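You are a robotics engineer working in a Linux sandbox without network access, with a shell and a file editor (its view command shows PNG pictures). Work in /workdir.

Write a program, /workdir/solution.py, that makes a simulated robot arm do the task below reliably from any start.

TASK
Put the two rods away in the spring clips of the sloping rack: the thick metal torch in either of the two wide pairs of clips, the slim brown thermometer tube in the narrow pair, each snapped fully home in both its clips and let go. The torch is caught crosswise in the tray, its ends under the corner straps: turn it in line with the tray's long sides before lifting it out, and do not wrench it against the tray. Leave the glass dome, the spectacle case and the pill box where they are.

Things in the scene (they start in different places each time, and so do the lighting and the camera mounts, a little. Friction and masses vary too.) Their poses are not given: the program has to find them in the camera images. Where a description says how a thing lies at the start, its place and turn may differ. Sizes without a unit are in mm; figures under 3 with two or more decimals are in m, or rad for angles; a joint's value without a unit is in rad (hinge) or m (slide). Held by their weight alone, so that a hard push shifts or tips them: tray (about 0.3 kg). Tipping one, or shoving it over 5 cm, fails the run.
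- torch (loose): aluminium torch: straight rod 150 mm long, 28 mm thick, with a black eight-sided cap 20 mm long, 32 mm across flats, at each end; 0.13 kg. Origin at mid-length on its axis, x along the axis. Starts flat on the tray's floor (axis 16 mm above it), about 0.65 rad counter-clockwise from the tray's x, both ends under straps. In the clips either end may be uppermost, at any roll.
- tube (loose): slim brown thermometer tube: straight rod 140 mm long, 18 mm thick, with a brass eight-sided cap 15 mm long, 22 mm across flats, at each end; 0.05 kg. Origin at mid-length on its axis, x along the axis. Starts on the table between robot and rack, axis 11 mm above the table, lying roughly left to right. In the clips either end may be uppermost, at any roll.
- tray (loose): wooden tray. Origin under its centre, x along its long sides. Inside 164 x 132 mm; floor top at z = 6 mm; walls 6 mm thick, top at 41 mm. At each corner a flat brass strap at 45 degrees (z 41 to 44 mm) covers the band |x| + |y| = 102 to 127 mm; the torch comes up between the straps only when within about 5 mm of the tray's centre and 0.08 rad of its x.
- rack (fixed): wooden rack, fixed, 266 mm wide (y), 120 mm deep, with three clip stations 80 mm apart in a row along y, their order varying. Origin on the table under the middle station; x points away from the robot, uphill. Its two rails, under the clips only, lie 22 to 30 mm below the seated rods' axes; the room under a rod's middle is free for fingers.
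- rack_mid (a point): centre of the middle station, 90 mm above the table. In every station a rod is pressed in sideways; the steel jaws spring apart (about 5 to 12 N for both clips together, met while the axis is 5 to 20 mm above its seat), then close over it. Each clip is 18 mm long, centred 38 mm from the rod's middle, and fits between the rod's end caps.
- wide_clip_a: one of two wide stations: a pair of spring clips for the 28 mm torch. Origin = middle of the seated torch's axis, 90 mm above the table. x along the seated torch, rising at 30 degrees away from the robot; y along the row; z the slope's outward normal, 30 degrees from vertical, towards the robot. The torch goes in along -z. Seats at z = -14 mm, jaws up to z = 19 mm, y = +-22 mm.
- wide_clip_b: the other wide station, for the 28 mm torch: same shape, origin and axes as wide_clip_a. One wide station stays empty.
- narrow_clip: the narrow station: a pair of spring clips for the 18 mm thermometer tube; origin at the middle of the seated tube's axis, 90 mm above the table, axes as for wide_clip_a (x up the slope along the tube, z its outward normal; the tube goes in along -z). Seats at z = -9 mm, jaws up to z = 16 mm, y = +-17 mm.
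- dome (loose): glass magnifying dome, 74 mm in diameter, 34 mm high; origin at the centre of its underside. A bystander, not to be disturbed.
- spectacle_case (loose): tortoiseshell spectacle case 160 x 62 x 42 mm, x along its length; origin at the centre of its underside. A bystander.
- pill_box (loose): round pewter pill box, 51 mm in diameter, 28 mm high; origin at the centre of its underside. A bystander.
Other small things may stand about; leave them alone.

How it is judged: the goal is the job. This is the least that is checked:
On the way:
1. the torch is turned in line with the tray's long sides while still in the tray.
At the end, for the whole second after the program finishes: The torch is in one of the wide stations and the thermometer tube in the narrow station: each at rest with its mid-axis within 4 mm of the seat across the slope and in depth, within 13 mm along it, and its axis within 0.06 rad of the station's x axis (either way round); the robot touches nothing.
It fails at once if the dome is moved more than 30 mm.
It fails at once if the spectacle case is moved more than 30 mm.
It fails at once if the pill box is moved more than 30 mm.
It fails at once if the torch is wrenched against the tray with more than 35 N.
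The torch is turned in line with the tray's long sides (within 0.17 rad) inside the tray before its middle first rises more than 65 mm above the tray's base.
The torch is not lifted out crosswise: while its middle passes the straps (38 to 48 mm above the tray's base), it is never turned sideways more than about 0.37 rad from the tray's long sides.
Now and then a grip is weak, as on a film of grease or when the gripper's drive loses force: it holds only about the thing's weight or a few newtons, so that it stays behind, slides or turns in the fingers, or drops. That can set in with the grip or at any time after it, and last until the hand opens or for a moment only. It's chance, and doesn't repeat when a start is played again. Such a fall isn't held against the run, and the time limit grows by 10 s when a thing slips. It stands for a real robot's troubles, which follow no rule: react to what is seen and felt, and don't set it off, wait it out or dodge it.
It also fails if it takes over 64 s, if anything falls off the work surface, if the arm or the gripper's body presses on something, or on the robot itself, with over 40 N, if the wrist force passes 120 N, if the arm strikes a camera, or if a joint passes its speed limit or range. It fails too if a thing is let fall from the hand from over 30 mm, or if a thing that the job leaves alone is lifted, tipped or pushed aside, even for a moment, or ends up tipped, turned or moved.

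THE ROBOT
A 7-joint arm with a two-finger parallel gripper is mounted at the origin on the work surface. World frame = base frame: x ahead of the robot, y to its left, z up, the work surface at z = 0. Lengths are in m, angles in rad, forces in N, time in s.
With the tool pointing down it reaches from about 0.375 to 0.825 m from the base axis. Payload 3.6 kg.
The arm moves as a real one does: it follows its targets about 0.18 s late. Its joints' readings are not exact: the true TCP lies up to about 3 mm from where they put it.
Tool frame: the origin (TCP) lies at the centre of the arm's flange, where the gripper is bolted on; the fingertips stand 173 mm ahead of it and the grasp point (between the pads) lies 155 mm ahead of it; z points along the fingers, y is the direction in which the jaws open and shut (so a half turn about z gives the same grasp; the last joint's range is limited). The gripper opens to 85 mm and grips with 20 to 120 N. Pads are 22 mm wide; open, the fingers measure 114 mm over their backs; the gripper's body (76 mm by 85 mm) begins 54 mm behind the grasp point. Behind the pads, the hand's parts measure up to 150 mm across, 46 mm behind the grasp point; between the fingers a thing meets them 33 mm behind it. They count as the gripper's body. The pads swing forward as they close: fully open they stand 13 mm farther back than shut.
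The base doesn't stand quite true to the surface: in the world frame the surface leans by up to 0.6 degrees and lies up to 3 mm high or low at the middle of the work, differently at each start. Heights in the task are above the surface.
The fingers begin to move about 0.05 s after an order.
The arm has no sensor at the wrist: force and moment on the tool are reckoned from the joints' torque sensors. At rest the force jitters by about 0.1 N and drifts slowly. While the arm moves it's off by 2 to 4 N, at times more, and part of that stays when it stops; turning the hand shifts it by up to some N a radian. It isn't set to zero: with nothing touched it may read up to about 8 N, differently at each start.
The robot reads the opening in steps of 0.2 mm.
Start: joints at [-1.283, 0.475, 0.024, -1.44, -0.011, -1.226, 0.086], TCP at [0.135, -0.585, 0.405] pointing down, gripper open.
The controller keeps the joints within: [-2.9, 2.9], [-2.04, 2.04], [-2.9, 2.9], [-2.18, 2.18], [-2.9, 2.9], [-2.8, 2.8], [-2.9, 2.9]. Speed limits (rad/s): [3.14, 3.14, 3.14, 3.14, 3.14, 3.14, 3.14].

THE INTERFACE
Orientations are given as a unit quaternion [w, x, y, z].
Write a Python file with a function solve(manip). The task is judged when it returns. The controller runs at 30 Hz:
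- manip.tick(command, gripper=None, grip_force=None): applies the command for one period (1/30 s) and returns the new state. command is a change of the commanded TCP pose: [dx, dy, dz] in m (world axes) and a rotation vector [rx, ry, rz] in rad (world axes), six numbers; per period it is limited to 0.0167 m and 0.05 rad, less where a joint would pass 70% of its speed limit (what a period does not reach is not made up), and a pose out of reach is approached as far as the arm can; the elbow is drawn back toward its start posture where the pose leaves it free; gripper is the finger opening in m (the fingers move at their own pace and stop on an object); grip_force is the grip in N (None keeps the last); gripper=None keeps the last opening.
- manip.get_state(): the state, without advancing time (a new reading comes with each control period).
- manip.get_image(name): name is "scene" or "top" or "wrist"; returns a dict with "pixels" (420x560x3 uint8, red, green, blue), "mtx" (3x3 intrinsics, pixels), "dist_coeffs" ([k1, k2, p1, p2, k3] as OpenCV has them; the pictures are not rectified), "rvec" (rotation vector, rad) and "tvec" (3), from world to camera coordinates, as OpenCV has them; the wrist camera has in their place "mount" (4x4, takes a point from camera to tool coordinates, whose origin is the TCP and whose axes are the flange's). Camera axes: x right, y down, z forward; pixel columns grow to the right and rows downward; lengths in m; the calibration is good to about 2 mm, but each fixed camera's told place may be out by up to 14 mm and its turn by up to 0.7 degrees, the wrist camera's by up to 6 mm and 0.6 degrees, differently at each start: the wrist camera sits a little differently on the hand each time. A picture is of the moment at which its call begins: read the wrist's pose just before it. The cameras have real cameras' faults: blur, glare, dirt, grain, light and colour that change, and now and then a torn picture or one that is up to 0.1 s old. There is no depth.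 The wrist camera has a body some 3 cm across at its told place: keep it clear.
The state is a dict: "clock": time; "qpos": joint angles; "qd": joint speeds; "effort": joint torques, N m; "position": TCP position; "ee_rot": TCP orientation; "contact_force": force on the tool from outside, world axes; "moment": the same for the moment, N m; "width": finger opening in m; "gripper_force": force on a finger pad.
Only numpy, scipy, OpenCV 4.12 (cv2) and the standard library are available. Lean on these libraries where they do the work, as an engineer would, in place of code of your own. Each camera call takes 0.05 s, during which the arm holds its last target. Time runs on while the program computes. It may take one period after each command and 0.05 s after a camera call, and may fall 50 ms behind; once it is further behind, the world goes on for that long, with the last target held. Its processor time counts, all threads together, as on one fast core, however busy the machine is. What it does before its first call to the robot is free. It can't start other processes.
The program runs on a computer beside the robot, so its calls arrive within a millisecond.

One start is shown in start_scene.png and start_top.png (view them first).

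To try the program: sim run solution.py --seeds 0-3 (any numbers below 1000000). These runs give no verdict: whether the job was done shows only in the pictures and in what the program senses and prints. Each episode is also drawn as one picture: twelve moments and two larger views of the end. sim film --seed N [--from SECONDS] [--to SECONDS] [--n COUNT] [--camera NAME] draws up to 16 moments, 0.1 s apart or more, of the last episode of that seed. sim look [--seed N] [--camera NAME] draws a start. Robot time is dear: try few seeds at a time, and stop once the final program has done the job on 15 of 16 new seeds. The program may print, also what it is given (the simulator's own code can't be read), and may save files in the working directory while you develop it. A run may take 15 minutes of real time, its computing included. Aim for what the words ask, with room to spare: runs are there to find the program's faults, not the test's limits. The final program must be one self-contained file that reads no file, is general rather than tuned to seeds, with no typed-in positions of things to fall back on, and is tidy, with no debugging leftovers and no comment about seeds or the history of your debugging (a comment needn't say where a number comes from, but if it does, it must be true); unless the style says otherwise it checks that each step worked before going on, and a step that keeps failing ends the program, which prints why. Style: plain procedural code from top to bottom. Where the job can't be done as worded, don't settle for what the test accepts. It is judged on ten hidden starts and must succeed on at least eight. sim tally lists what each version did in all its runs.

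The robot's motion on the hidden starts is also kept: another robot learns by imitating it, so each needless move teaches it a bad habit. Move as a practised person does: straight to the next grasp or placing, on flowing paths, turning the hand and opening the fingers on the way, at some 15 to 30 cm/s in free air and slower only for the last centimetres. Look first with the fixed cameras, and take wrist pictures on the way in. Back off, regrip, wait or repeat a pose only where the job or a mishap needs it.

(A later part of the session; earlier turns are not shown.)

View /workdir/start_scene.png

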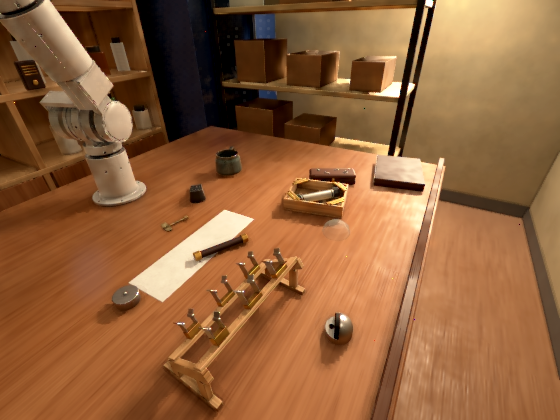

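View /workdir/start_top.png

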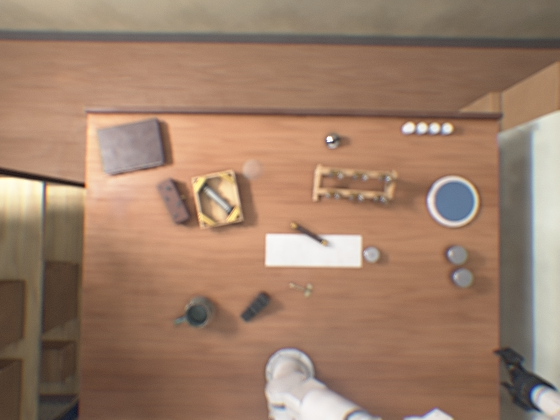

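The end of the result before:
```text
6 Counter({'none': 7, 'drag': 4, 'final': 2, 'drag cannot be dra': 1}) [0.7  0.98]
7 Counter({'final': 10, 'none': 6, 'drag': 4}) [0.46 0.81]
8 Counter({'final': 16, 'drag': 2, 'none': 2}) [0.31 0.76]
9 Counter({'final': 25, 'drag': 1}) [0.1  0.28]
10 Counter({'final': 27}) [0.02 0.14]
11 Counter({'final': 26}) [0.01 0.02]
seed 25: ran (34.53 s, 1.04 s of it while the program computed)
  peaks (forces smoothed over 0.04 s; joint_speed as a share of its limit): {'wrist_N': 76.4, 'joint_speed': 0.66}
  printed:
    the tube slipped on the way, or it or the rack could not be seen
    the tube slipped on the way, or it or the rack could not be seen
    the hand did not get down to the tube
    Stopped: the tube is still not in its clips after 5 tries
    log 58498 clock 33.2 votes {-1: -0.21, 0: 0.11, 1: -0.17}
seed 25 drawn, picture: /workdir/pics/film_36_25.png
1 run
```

```bash
cd /workdir && OMP_NUM_THREADS=1 python show.py 58498
```

View /workdir/a.png

View /workdir/b.png

```text
0.00 refit:rack             im1 sc 0.64  delta [ 4.1 -1.6 -5.3] [-2.9  1.7  7.4]  at [560.1 -63.6  84.7]
0.35    EV pick_up tube
0.35    EV choose_grasp tube
0.35    EV choose_grasp -> True
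0.35 calibrate_wrist:       im2 sc 0.86  delta [-2.8  4.4  0.6] [ 0.1 -0.1  0.4]  at [ 138.5 -580.   248.7]
2.86 fit_rod:tube           im3 sc 0.57  delta [ 2.5 14.7 -0.1] [  0.    0.3 -50.6]  at [482.  -16.8  10.9]
2.94 refit:rack             im3 sc 0.59  delta [-8.1  0.6  2.8] [ 2.4  2.2 29. ]  at [561.9 -56.2  92.8]
2.98 look_for_neighbours:tube im3 sc 0.35  delta [-16.   49.5   0. ] [-0. -0.  0.]  at [466.   32.7  28. ]
3.01    EV choose_grasp tube
3.01    EV choose_grasp -> True
3.64 fit_rod:tube           im4 sc 0.65  delta [ 0.6 -3.5 -0.5] [-0.  -0.2 10.7]  at [479.2 -18.9  10.3]
3.73 fit_rod:tube           im5 sc 0.76  delta [ 0.8 -0.6  2.8] [ 0.  -0.  -3.9]  at [479.  -20.   13.1]
4.91    EV pick_up -> True
4.91    EV lift tube
4.91    EV lift -> True
4.91    EV press_home tube
4.91    EV press_home -> False
4.91    EV set_down tube
6.88    EV set_down -> None
6.88    EV let_go tube
7.24    EV let_go -> None
7.24    EV find_again tube
8.51    EV seek tube
8.51 fit_rod:tube           im6 sc 0.12  delta [-16.7  17.   -6.6] [ -1.7 -47.7 -50.8]  at [439.7 -18.1   4.4]
8.59 fit_rod:tube           im6 sc 0.11  delta [-0.3  0.1 -0.1] [ 0.  -7.8  1.5]  at [439.8 -17.9   4.2]
8.62    EV seek -> False
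12.57    EV seek tube
12.57 fit_rod:tube           im8 sc 0.78  delta [2.5 1.9 3. ] [ 1.5 -9.5 37.8]  at [487.5 -15.   14. ]
12.66 fit_rod:tube           im8 sc 0.77  delta [-0.1  0.   1. ] [-0.   6.8 -0.7]  at [487.5 -15.1  15. ]
12.69    EV seek -> True
12.69    EV find_again -> None
12.69    EV pick_up tube
12.69    EV choose_grasp tube
12.69    EV choose_grasp -> True
15.32 fit_rod:tube           im9 sc 0.68  delta [ 2.2  3.3 -0.8] [-0.   0.4  5.8]  at [483.7 -14.1  14.2]
15.40 refit:rack             im9 sc 0.44  delta [-7.1  0.3  0.8] [ -1.3  -1.2 -32.6]  at [554.8 -56.2  93.6]
15.43 look_for_neighbours:tube im9 sc 0.06  delta [-0.9  1.6  0.2] [ 0. -0. -0.]  at [482.8 -12.5  28.2]
15.47    EV choose_grasp tube
15.47    EV choose_grasp -> True
16.04 fit_rod:tube           im10 sc 0.68  delta [-2.6  0.5 -0.7] [-0.   1.4 -5.2]  at [484.1 -16.7  13.4]
17.26    EV pick_up -> True
17.26    EV lift tube
17.26    EV lift -> True
17.26    EV press_home tube
17.26    EV press_home -> False
17.26    EV set_down tube
18.96    EV set_down -> None
18.96    EV let_go tube
19.19    EV let_go -> None
19.19    EV find_again tube
20.86    EV seek tube
20.86 fit_rod:tube           im11 sc 0.85  delta [4.6 1.3 2.5] [-0.7 -9.4 23.3]  at [431.8 -21.9  13.5]
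20.94 fit_rod:tube           im11 sc 0.85  delta [ 0.  -0.   0.4] [-0.  -5.1  0.1]  at [431.8 -21.9  13.9]
20.98    EV seek -> True
20.98    EV find_again -> None
20.98    EV pick_up tube
20.98    EV choose_grasp tube
20.98    EV choose_grasp -> True
20.98 fit_rod:tube           im12 sc 0.83  delta [-0.1  0.  -0.9] [-0.  -0.2  0.6]  at [431.8 -22.   13. ]
21.06 refit:rack             im12 sc 0.66  delta [4.5 0.3 0.3] [ 0.2  1.  22.4]  at [559.3 -55.9  94. ]
21.09 look_for_neighbours:tube im12 sc 0.17  delta [ 71.7 -39.9   0. ] [-0.  0. -0.]  at [503.5 -61.9  28. ]
21.12    EV choose_grasp tube
21.12    EV choose_grasp -> True
21.56 fit_rod:tube           im13 sc 0.79  delta [-0.4  0.2 -0.2] [-0.   0.2 -1.6]  at [431.7 -22.4  12.8]
22.77    EV pick_up -> True
22.77    EV lift tube
22.77    EV lift -> True
22.77    EV press_home tube
23.18    EV press_home -> False
23.18    EV let_go tube
23.51    EV let_go -> None
23.51    EV find_again tube
24.68    EV seek tube
24.68 fit_rod:tube           im14 sc 0.85  delta [2.  0.6 2.8] [-0.2 -8.1  6.7]  at [427.8 -19.9  13.8]
24.81 fit_rod:tube           im14 sc 0.85  delta [ 0.  -0.   0.4] [-0.  -4.5 -0. ]  at [427.8 -19.9  14.3]
24.84    EV seek -> True
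24.84    EV find_again -> None
24.84    EV pick_up tube
24.84    EV choose_grasp tube
24.84    EV choose_grasp -> True
24.84 fit_rod:tube           im15 sc 0.82  delta [-0.3  0.  -1. ] [-0.  -0.2 -0.3]  at [427.8 -20.1  13.2]
24.93 refit:rack             im15 sc 0.62  delta [ 0.2  0.1 -0.6] [ 0.2 -0.1  1.2]  at [559.5 -55.7  93.3]
24.96 look_for_neighbours:tube im15 sc 0.09  delta [0.2 0.3 0.1] [-0.  0.  0.]  at [428.  -19.9  28.1]
24.99    EV choose_grasp tube
24.99    EV choose_grasp -> True
25.43 fit_rod:tube           im16 sc 0.81  delta [-0.4  0.2 -0.4] [-0.   0.4 -0.7]  at [427.7 -20.6  12.8]
26.68    EV pick_up -> True
26.68    EV lift tube
26.68    EV lift -> True
26.68    EV press_home tube
27.57    EV EMU height
28.14    EV press_home -> False
28.14    EV let_go tube
28.48    EV let_go -> None
28.48    EV find_again tube
29.74    EV seek tube
29.74 fit_rod:tube           im17 sc 0.31  delta [-6.8 10.2  3.2] [ -0.6 -80.3 177.7]  at [460.7 -36.3  14.2]
29.82 fit_rod:tube           im17 sc 0.36  delta [2.4 2.6 4.9] [  0.2 -11.4  52.8]  at [460.3 -33.1  19.3]
29.86 fit_rod:tube           im17 sc 0.30  delta [-3.2  9.1 -6.5] [ -1.7 101.8 155.3]  at [466.9 -33.4  46.5]
29.95 fit_rod:tube           im17 sc 0.29  delta [-5.4  0.7 -5.9] [0.  8.3 4.1]  at [464.1 -35.   39.2]
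29.98 fit_rod:tube           im17 sc 0.28  delta [0.4 9.4 4.5] [ -0.6 166.6 158.4]  at [465.4 -34.1  38.1]
30.02 fit_rod:tube           im17 sc 0.32  delta [-4.7  0.9 -5.4] [ 0.   3.4 12.5]  at [462.6 -35.5  31.5]
30.05 fit_rod:tube           im17 sc 0.29  delta [ -0.1   8.9 -10.2] [  0.5  -6.4 142.9]  at [470.7 -31.2  64.5]
30.13 fit_rod:tube           im17 sc 0.28  delta [0.  0.1 0.2] [-0.  -4.3  0.4]  at [470.6 -31.2  64.7]
30.17 fit_rod:tube           im17 sc 0.23  delta [-12.9  15.2  13. ] [ -2.4  33.6 164.3]  at [448.4 -38.6  15.9]
30.20 fit_rod:tube           im17 sc 0.47  delta [ 1.8 -0.   6. ] [  1.1 100.9  81.1]  at [447.  -40.1  21.8]
30.23 fit_rod:tube           im17 sc 0.29  delta [ -6.7  10.2 -10.2] [ -1.5 -67.2 177.4]  at [460.8 -36.3  13.6]
30.34 fit_rod:tube           im17 sc 0.31  delta [-0.1  1.  -0.6] [-0.2 10.  22.4]  at [460.  -35.6  13. ]
30.38    EV seek -> True
30.38    EV find_again -> None
30.38    EV pick_up tube
30.38    EV choose_grasp tube
30.38    EV choose_grasp -> True
30.38 fit_rod:tube           im18 sc 0.48  delta [ 4.9 -0.6  2.2] [ 0.   1.4 -2.3]  at [449.4 -38.   26.2]
30.46 refit:rack             im18 sc 0.65  delta [ 2.1  1.4 -1.1] [ 5.3 -0.   1.7]  at [561.6 -54.3  92.2]
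30.49 look_for_neighbours:tube im18 sc 0.30  delta [ 69.5 -27.4   0.1] [-0. -0.  0.]  at [518.9 -65.4  28.1]
30.52    EV choose_grasp tube
30.52    EV choose_grasp -> True
31.12 fit_rod:tube           im19 sc 0.42  delta [-5.1  0.9 -7.2] [ 0.  -0.1 36.6]  at [448.2 -38.1  17.3]
31.21 fit_rod:tube           im20 sc 0.44  delta [-5.   0.5 -7.5] [ 0.  -0.1 27.6]  at [447.5 -38.2   8.3]
31.29 fit_rod:tube           im21 sc 0.44  delta [-5.5  0.1 -6.2] [ 0.  -0.2  7.9]  at [446.5 -39.5   0.2]
31.38 fit_rod:tube           im22 sc 0.44  delta [-0.4 -0.1 -0.6] [ 0.  -0.2  2.4]  at [446.6 -39.7  -0.5]
33.06    EV pick_up -> False
33.06    EV let_go tube
33.23    EV let_go -> None
```

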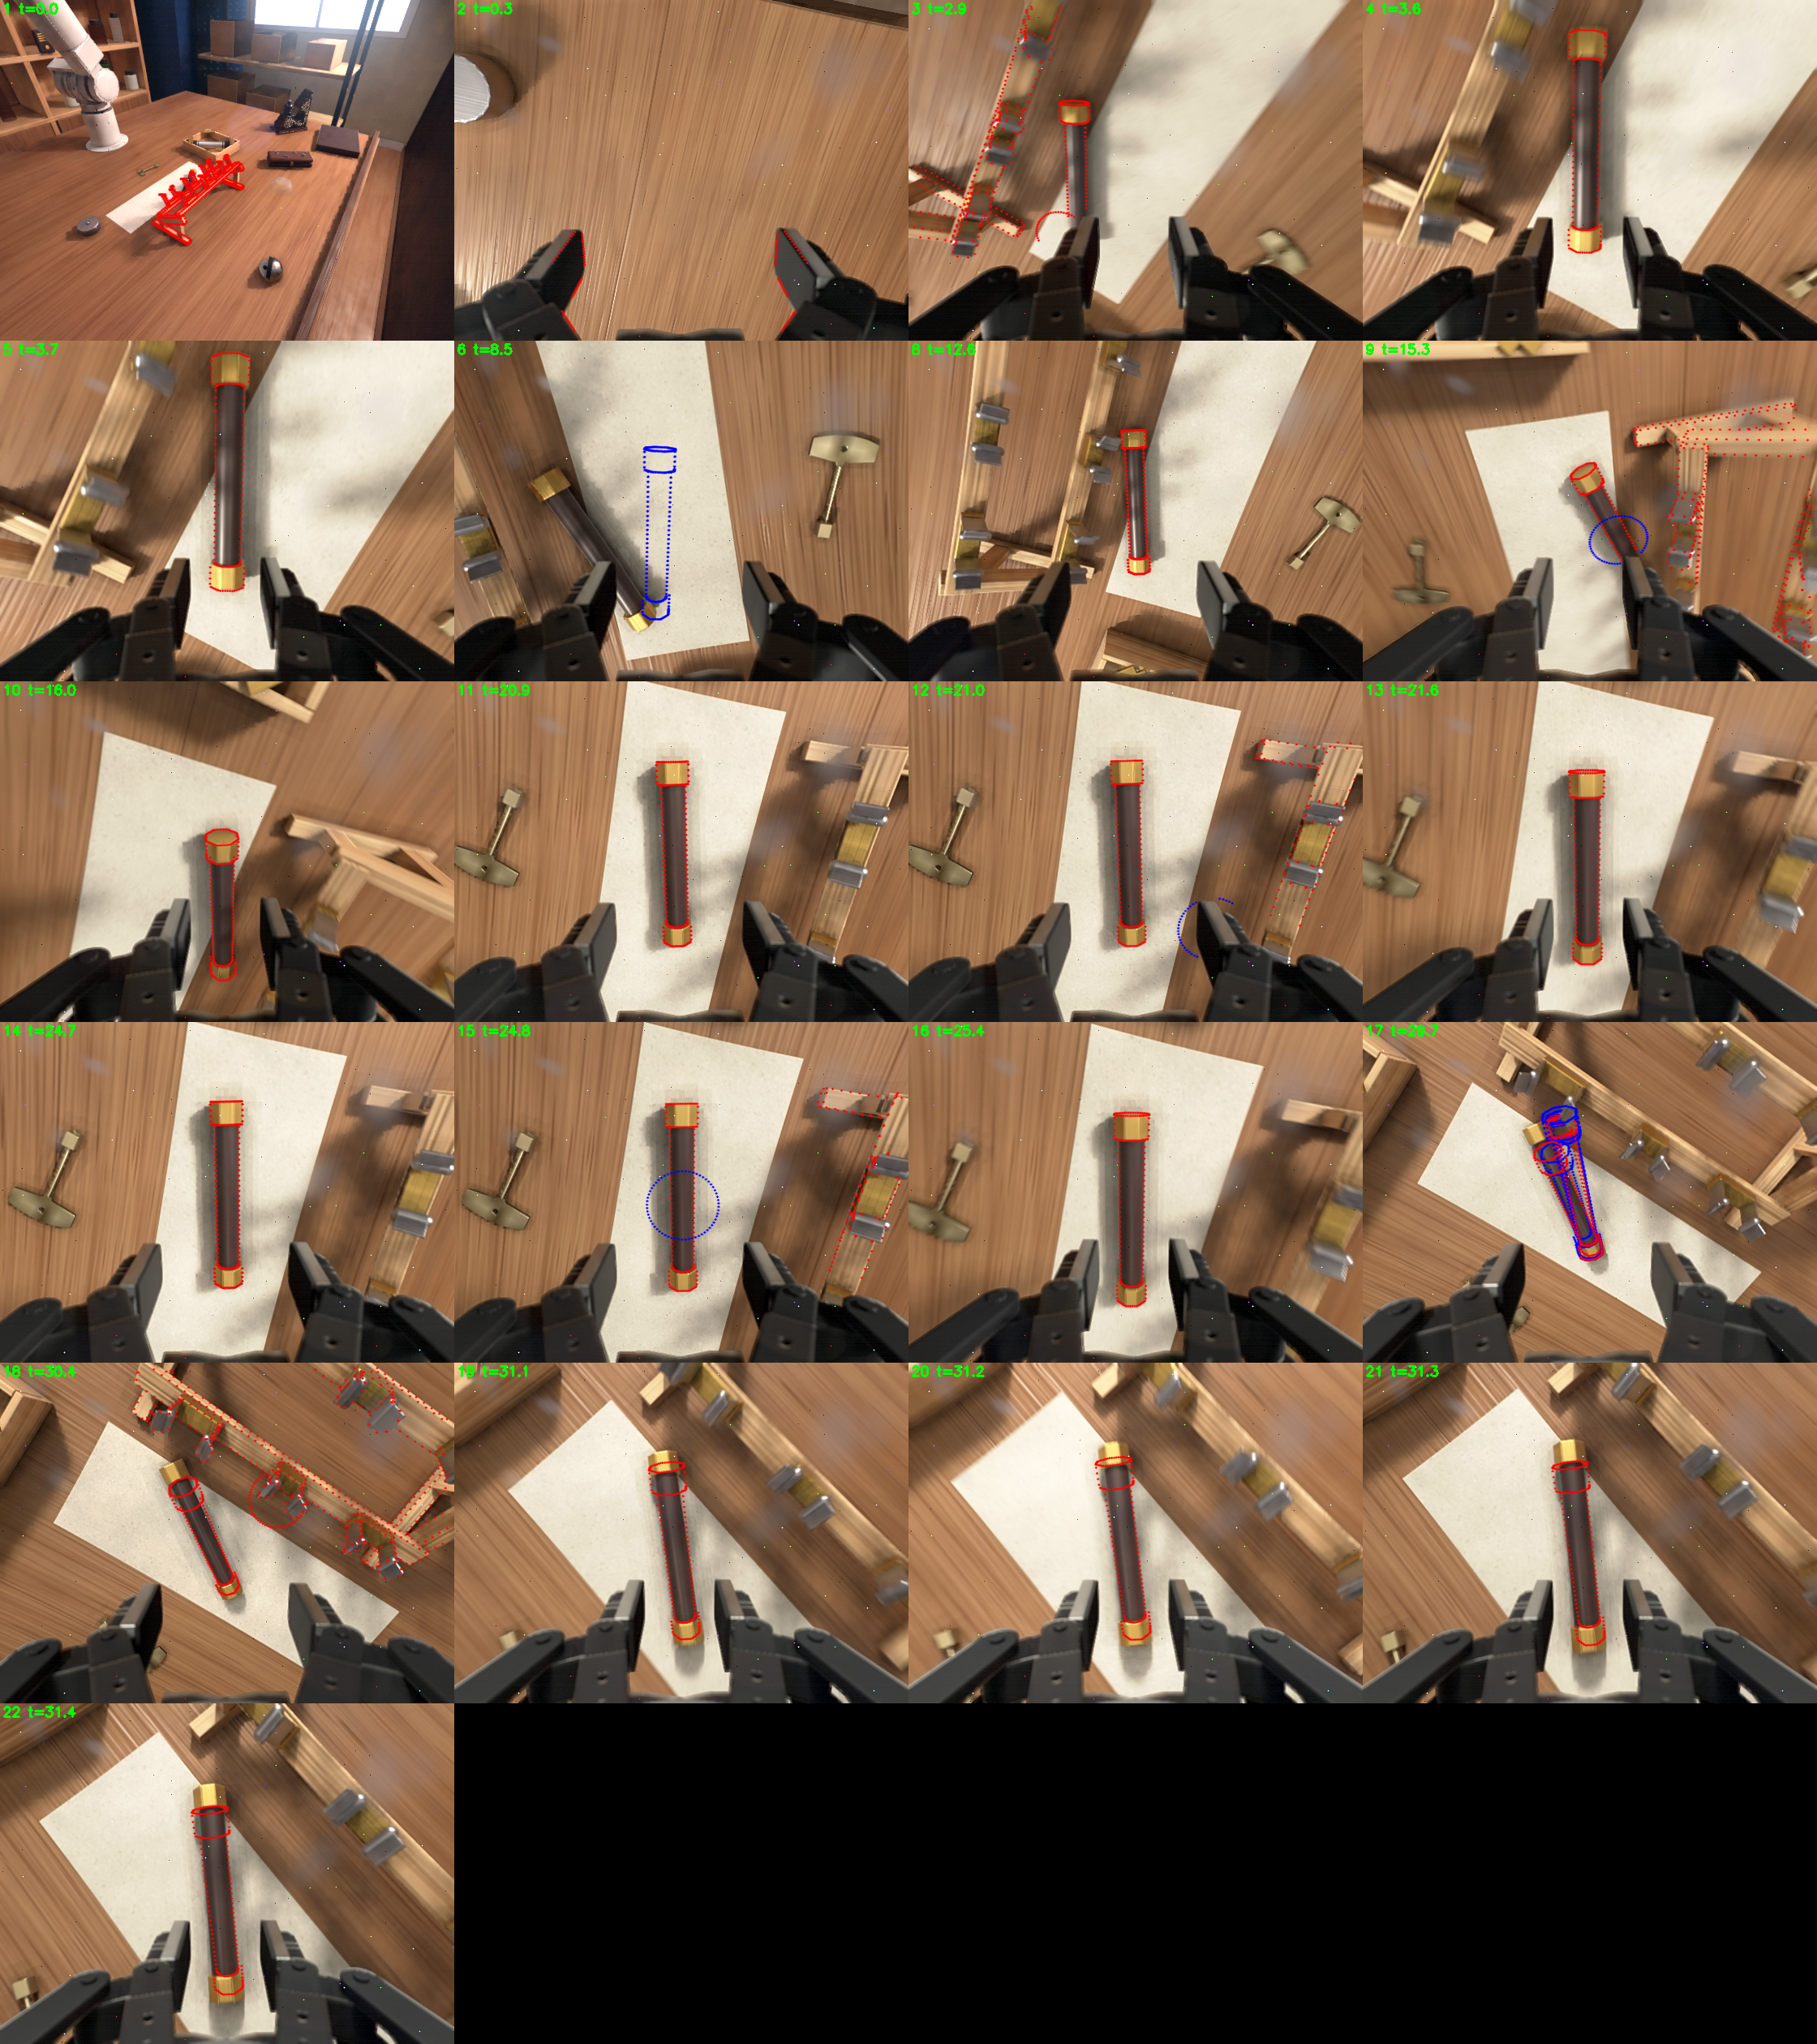

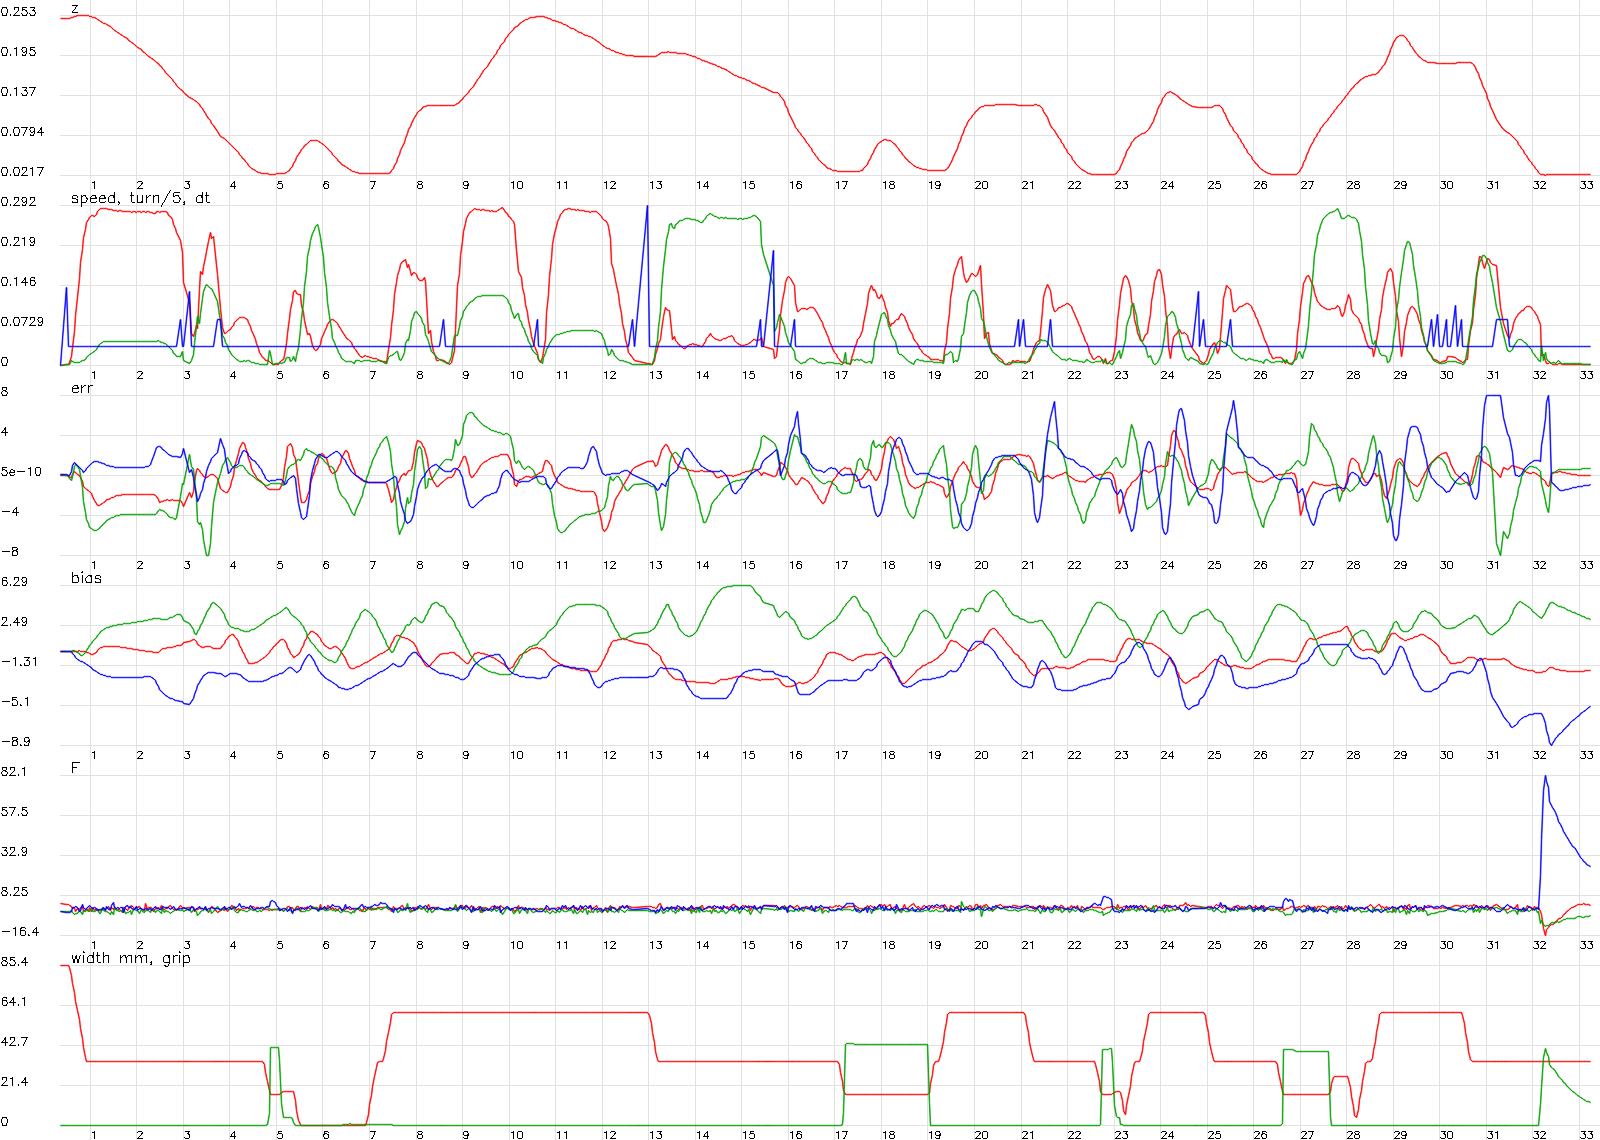

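```bash
cd /workdir && cat > w1.py <<'E'
import pickle,sys,glob,numpy as np,solution as S
np.set_printoptions(suppress=True,linewidth=190,precision=1)
d=pickle.load(open('data/r_58498.pkl','rb'))
for l in d['log']:
    s=l[0]
    if 4.7<s['clock']<5.7 or 22.6<s['clock']<23.4:
        S.arm['forces']=[];S.read(s); print('%.2f'%s['clock'],S.arm['hand'][:3,3]*1e3,'w %.1f g %.1f'%(s['width']*1e3,s['gripper_force']),np.array(s['contact_force']))
for f in sorted(glob.glob('data/r_*.pkl')):
    d=pickle.load(open(f,'rb')); st=[l[0] for l in d['log']]; out=[]
    ev=d['ev']
    for i,e in enumerate(ev):
        if e[1]=='pick_up ->' and e[2]:
            t1=next((x[0] for x in ev[i:] if x[1]=='let_go'),99); g=[s['gripper_force'] for s in st if e[0]<=s['clock']<=t1]; w=[s['width']*1e3 for s in st if e[0]<=s['clock']<=t1]
            out.append('g %.0f/%.0f/%.0f w %.1f-%.1f'%(g[0],min(g),np.median(g),min(w),max(w)))
    print(f,out)
E
python w1.py
```

```text
4.71 [457.5  19.3  23.9] w 34.0 g 0.0 [-0.5 -1.3  0.7]
4.74 [457.4  19.2  23.6] w 32.6 g 0.0 [-0.8 -0.   0. ]
4.78 [457.2  19.1  23.3] w 28.1 g 0.0 [-0.7  0.7  0.7]
4.81 [457.   19.1  23.1] w 23.1 g 0.2 [-0.9  0.7  0.9]
4.84 [456.9  19.2  23. ] w 18.3 g 6.1 [-1.  -0.3  1.5]
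4.88 [456.9  19.3  23.1] w 16.4 g 41.5 [-0.4 -0.6  4.2]
4.91 [456.8  19.3  23.1] w 16.4 g 41.6 [-0.4 -1.   4.8]
4.94 [456.9  19.3  23.1] w 16.4 g 41.6 [-0.7 -0.5  4.3]
4.97 [456.9  19.3  23.1] w 16.4 g 41.5 [-0.7 -0.7  3.6]
5.01 [456.9  19.3  23.1] w 16.4 g 41.5 [-0.5 -0.6  2.1]
5.04 [456.9  19.4  23.2] w 16.4 g 41.3 [-0.7  0.2  0.4]
5.08 [456.8  19.3  23.2] w 16.6 g 34.6 [-1.1 -0.  -1.1]
5.11 [456.6  19.2  23.4] w 17.4 g 11.3 [-0.6 -0.8 -0.5]
5.14 [456.5  19.   23.6] w 17.8 g 4.2 [-1.3 -1.9 -0.2]
5.17 [456.   19.2  23.9] w 17.8 g 4.2 [-1.2 -1.2  0.2]
5.21 [455.3  20.   24.7] w 17.8 g 4.2 [-0.2 -0.3 -0.9]
5.24 [454.1  20.5  26.2] w 17.8 g 4.1 [ 1.2  0.1 -1.8]
5.28 [452.2  20.7  28.3] w 17.8 g 4.0 [ 1.4 -1.5 -0.9]
5.31 [450.3  20.8  31. ] w 17.8 g 3.9 [-0.1 -1.6  0.6]
5.34 [448.3  20.8  34.5] w 17.8 g 3.6 [ 0.6 -2.3 -3.1]
5.38 [446.4  20.8  38.5] w 17.8 g 1.1 [-0.5 -1.2 -1. ]
5.41 [445.3  21.   42.9] w 13.3 g 0.0 [-1.5 -0.3 -0.5]
5.44 [444.2  21.2  47.1] w 8.0 g 0.0 [ 1.3  0.6 -0.7]
5.47 [442.7  21.2  51.1] w 2.7 g 0.0 [ 0.9 -0.7 -0.8]
5.51 [440.9  21.   55. ] w 0.2 g 0.0 [-1.6 -2.2  0.8]
5.54 [439.9  21.1  58.5] w 0.0 g 0.0 [ 0.7 -1.6  0. ]
5.58 [439.3  21.3  61.6] w 0.0 g 0.0 [-0.2 -1.9 -0. ]
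5.61 [438.5  21.4  64.2] w 0.0 g 0.0 [ 0.4 -2.1 -0.7]
5.64 [437.8  21.3  66.2] w 0.0 g 0.0 [-0.6 -1.2  0.7]
5.67 [437.1  20.6  67.8] w 0.0 g 0.0 [ 1.4 -1.4  0.1]
22.61 [431.4 -23.2  22.2] w 32.6 g 0.0 [ 0.3 -1.3  2.7]
22.64 [431.4 -22.7  22.1] w 28.1 g 0.0 [ 0.4 -2.1  2.1]
22.68 [431.5 -22.2  22.1] w 23.1 g 0.0 [ 0.3 -2.7  2.7]
22.71 [431.5 -21.7  22. ] w 18.2 g 0.5 [ 0.8 -2.3  1.7]
22.74 [431.6 -21.5  22.2] w 16.4 g 40.2 [-0.9 -2.   5.3]
22.77 [431.6 -21.4  22.1] w 16.4 g 40.4 [-0.7 -4.4  7.4]
22.81 [431.7 -21.   22.1] w 16.4 g 40.5 [ 0.2 -2.9  7.6]
22.84 [431.7 -20.9  22.1] w 16.4 g 40.5 [ 0.6 -2.9  6.8]
22.88 [431.7 -20.8  22.1] w 16.4 g 40.5 [ 0.5 -2.7  6.6]
22.91 [431.7 -20.6  22.1] w 16.4 g 40.7 [ 0.9 -2.3  6. ]
22.94 [431.6 -20.3  22.1] w 16.4 g 40.9 [ 1.4 -0.6  5.4]
22.98 [431.5 -20.1  22.2] w 16.7 g 33.2 [ 1.1  0.2 -0.2]
23.01 [431.  -19.8  22.7] w 17.4 g 10.6 [ 1.   0.2 -2. ]
23.04 [430.  -19.7  24.2] w 17.8 g 4.4 [-0.6  0.8 -2. ]
23.07 [428.7 -19.9  26.6] w 17.8 g 4.1 [ 2.2 -0.5 -1.9]
23.11 [427.6 -20.3  30.1] w 17.8 g 3.8 [ 0.1 -1.1 -2.4]
23.14 [427.9 -20.6  34.4] w 17.6 g 0.3 [ 0.6 -1.1 -1.8]
23.18 [428.7 -20.8  39.3] w 13.0 g 0.0 [ 0.8 -2.2 -0.3]
23.21 [429.6 -20.9  44.5] w 7.7 g 0.0 [ 1.4 -1.4 -1.2]
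23.24 [430.5 -20.8  49.8] w 5.9 g 0.0 [ 1.1 -1.3 -0.2]
23.27 [431.6 -20.4  55. ] w 10.7 g 0.0 [ 1.3 -1.1  1.6]
23.31 [432.6 -19.7  60. ] w 15.7 g 0.0 [-1.5 -1.4  0.6]
23.34 [433.7 -18.8  64.4] w 20.6 g 0.0 [ 1.5 -1.3  1.8]
23.38 [434.7 -18.7  68.2] w 25.8 g 0.0 [ 0.3 -0.1  0.5]
data/r_14856.pkl ['g 41/40/40 w 16.4-16.4', 'g 60/20/20 w 26.0-27.2']
data/r_15617.pkl ['g 41/40/40 w 16.4-16.4', 'g 59/59/59 w 26.2-26.2']
data/r_17754.pkl ['g 41/5/43 w 16.0-17.6', 'g 61/9/59 w 25.8-27.6']
data/r_18711.pkl ['g 41/40/40 w 16.4-16.4', 'g 60/12/60 w 25.6-27.4']
data/r_19538.pkl ['g 40/40/40 w 16.4-16.4', 'g 41/40/40 w 16.4-16.4', 'g 60/59/59 w 26.0-26.0']
data/r_27312.pkl ['g 41/40/40 w 16.4-16.4', 'g 61/59/59 w 26.2-26.2']
data/r_415.pkl ['g 40/5/43 w 16.0-17.6', 'g 60/59/59 w 26.0-26.0']
data/r_44751.pkl ['g 40/40/40 w 16.2-16.2', 'g 61/59/60 w 26.2-26.2']
data/r_4646.pkl ['g 41/40/40 w 16.4-16.4', 'g 60/59/59 w 26.2-26.2']
data/r_49083.pkl ['g 41/40/40 w 16.0-16.0', 'g 61/59/59 w 26.2-26.2']
data/r_58498.pkl ['g 42/0/0 w 0.0-17.8', 'g 43/43/43 w 16.2-16.2', 'g 40/0/33 w 13.0-17.8', 'g 40/0/39 w 10.1-26.0']
data/r_6102.pkl ['g 41/40/40 w 16.2-16.2', 'g 60/59/59 w 26.0-26.0']
```

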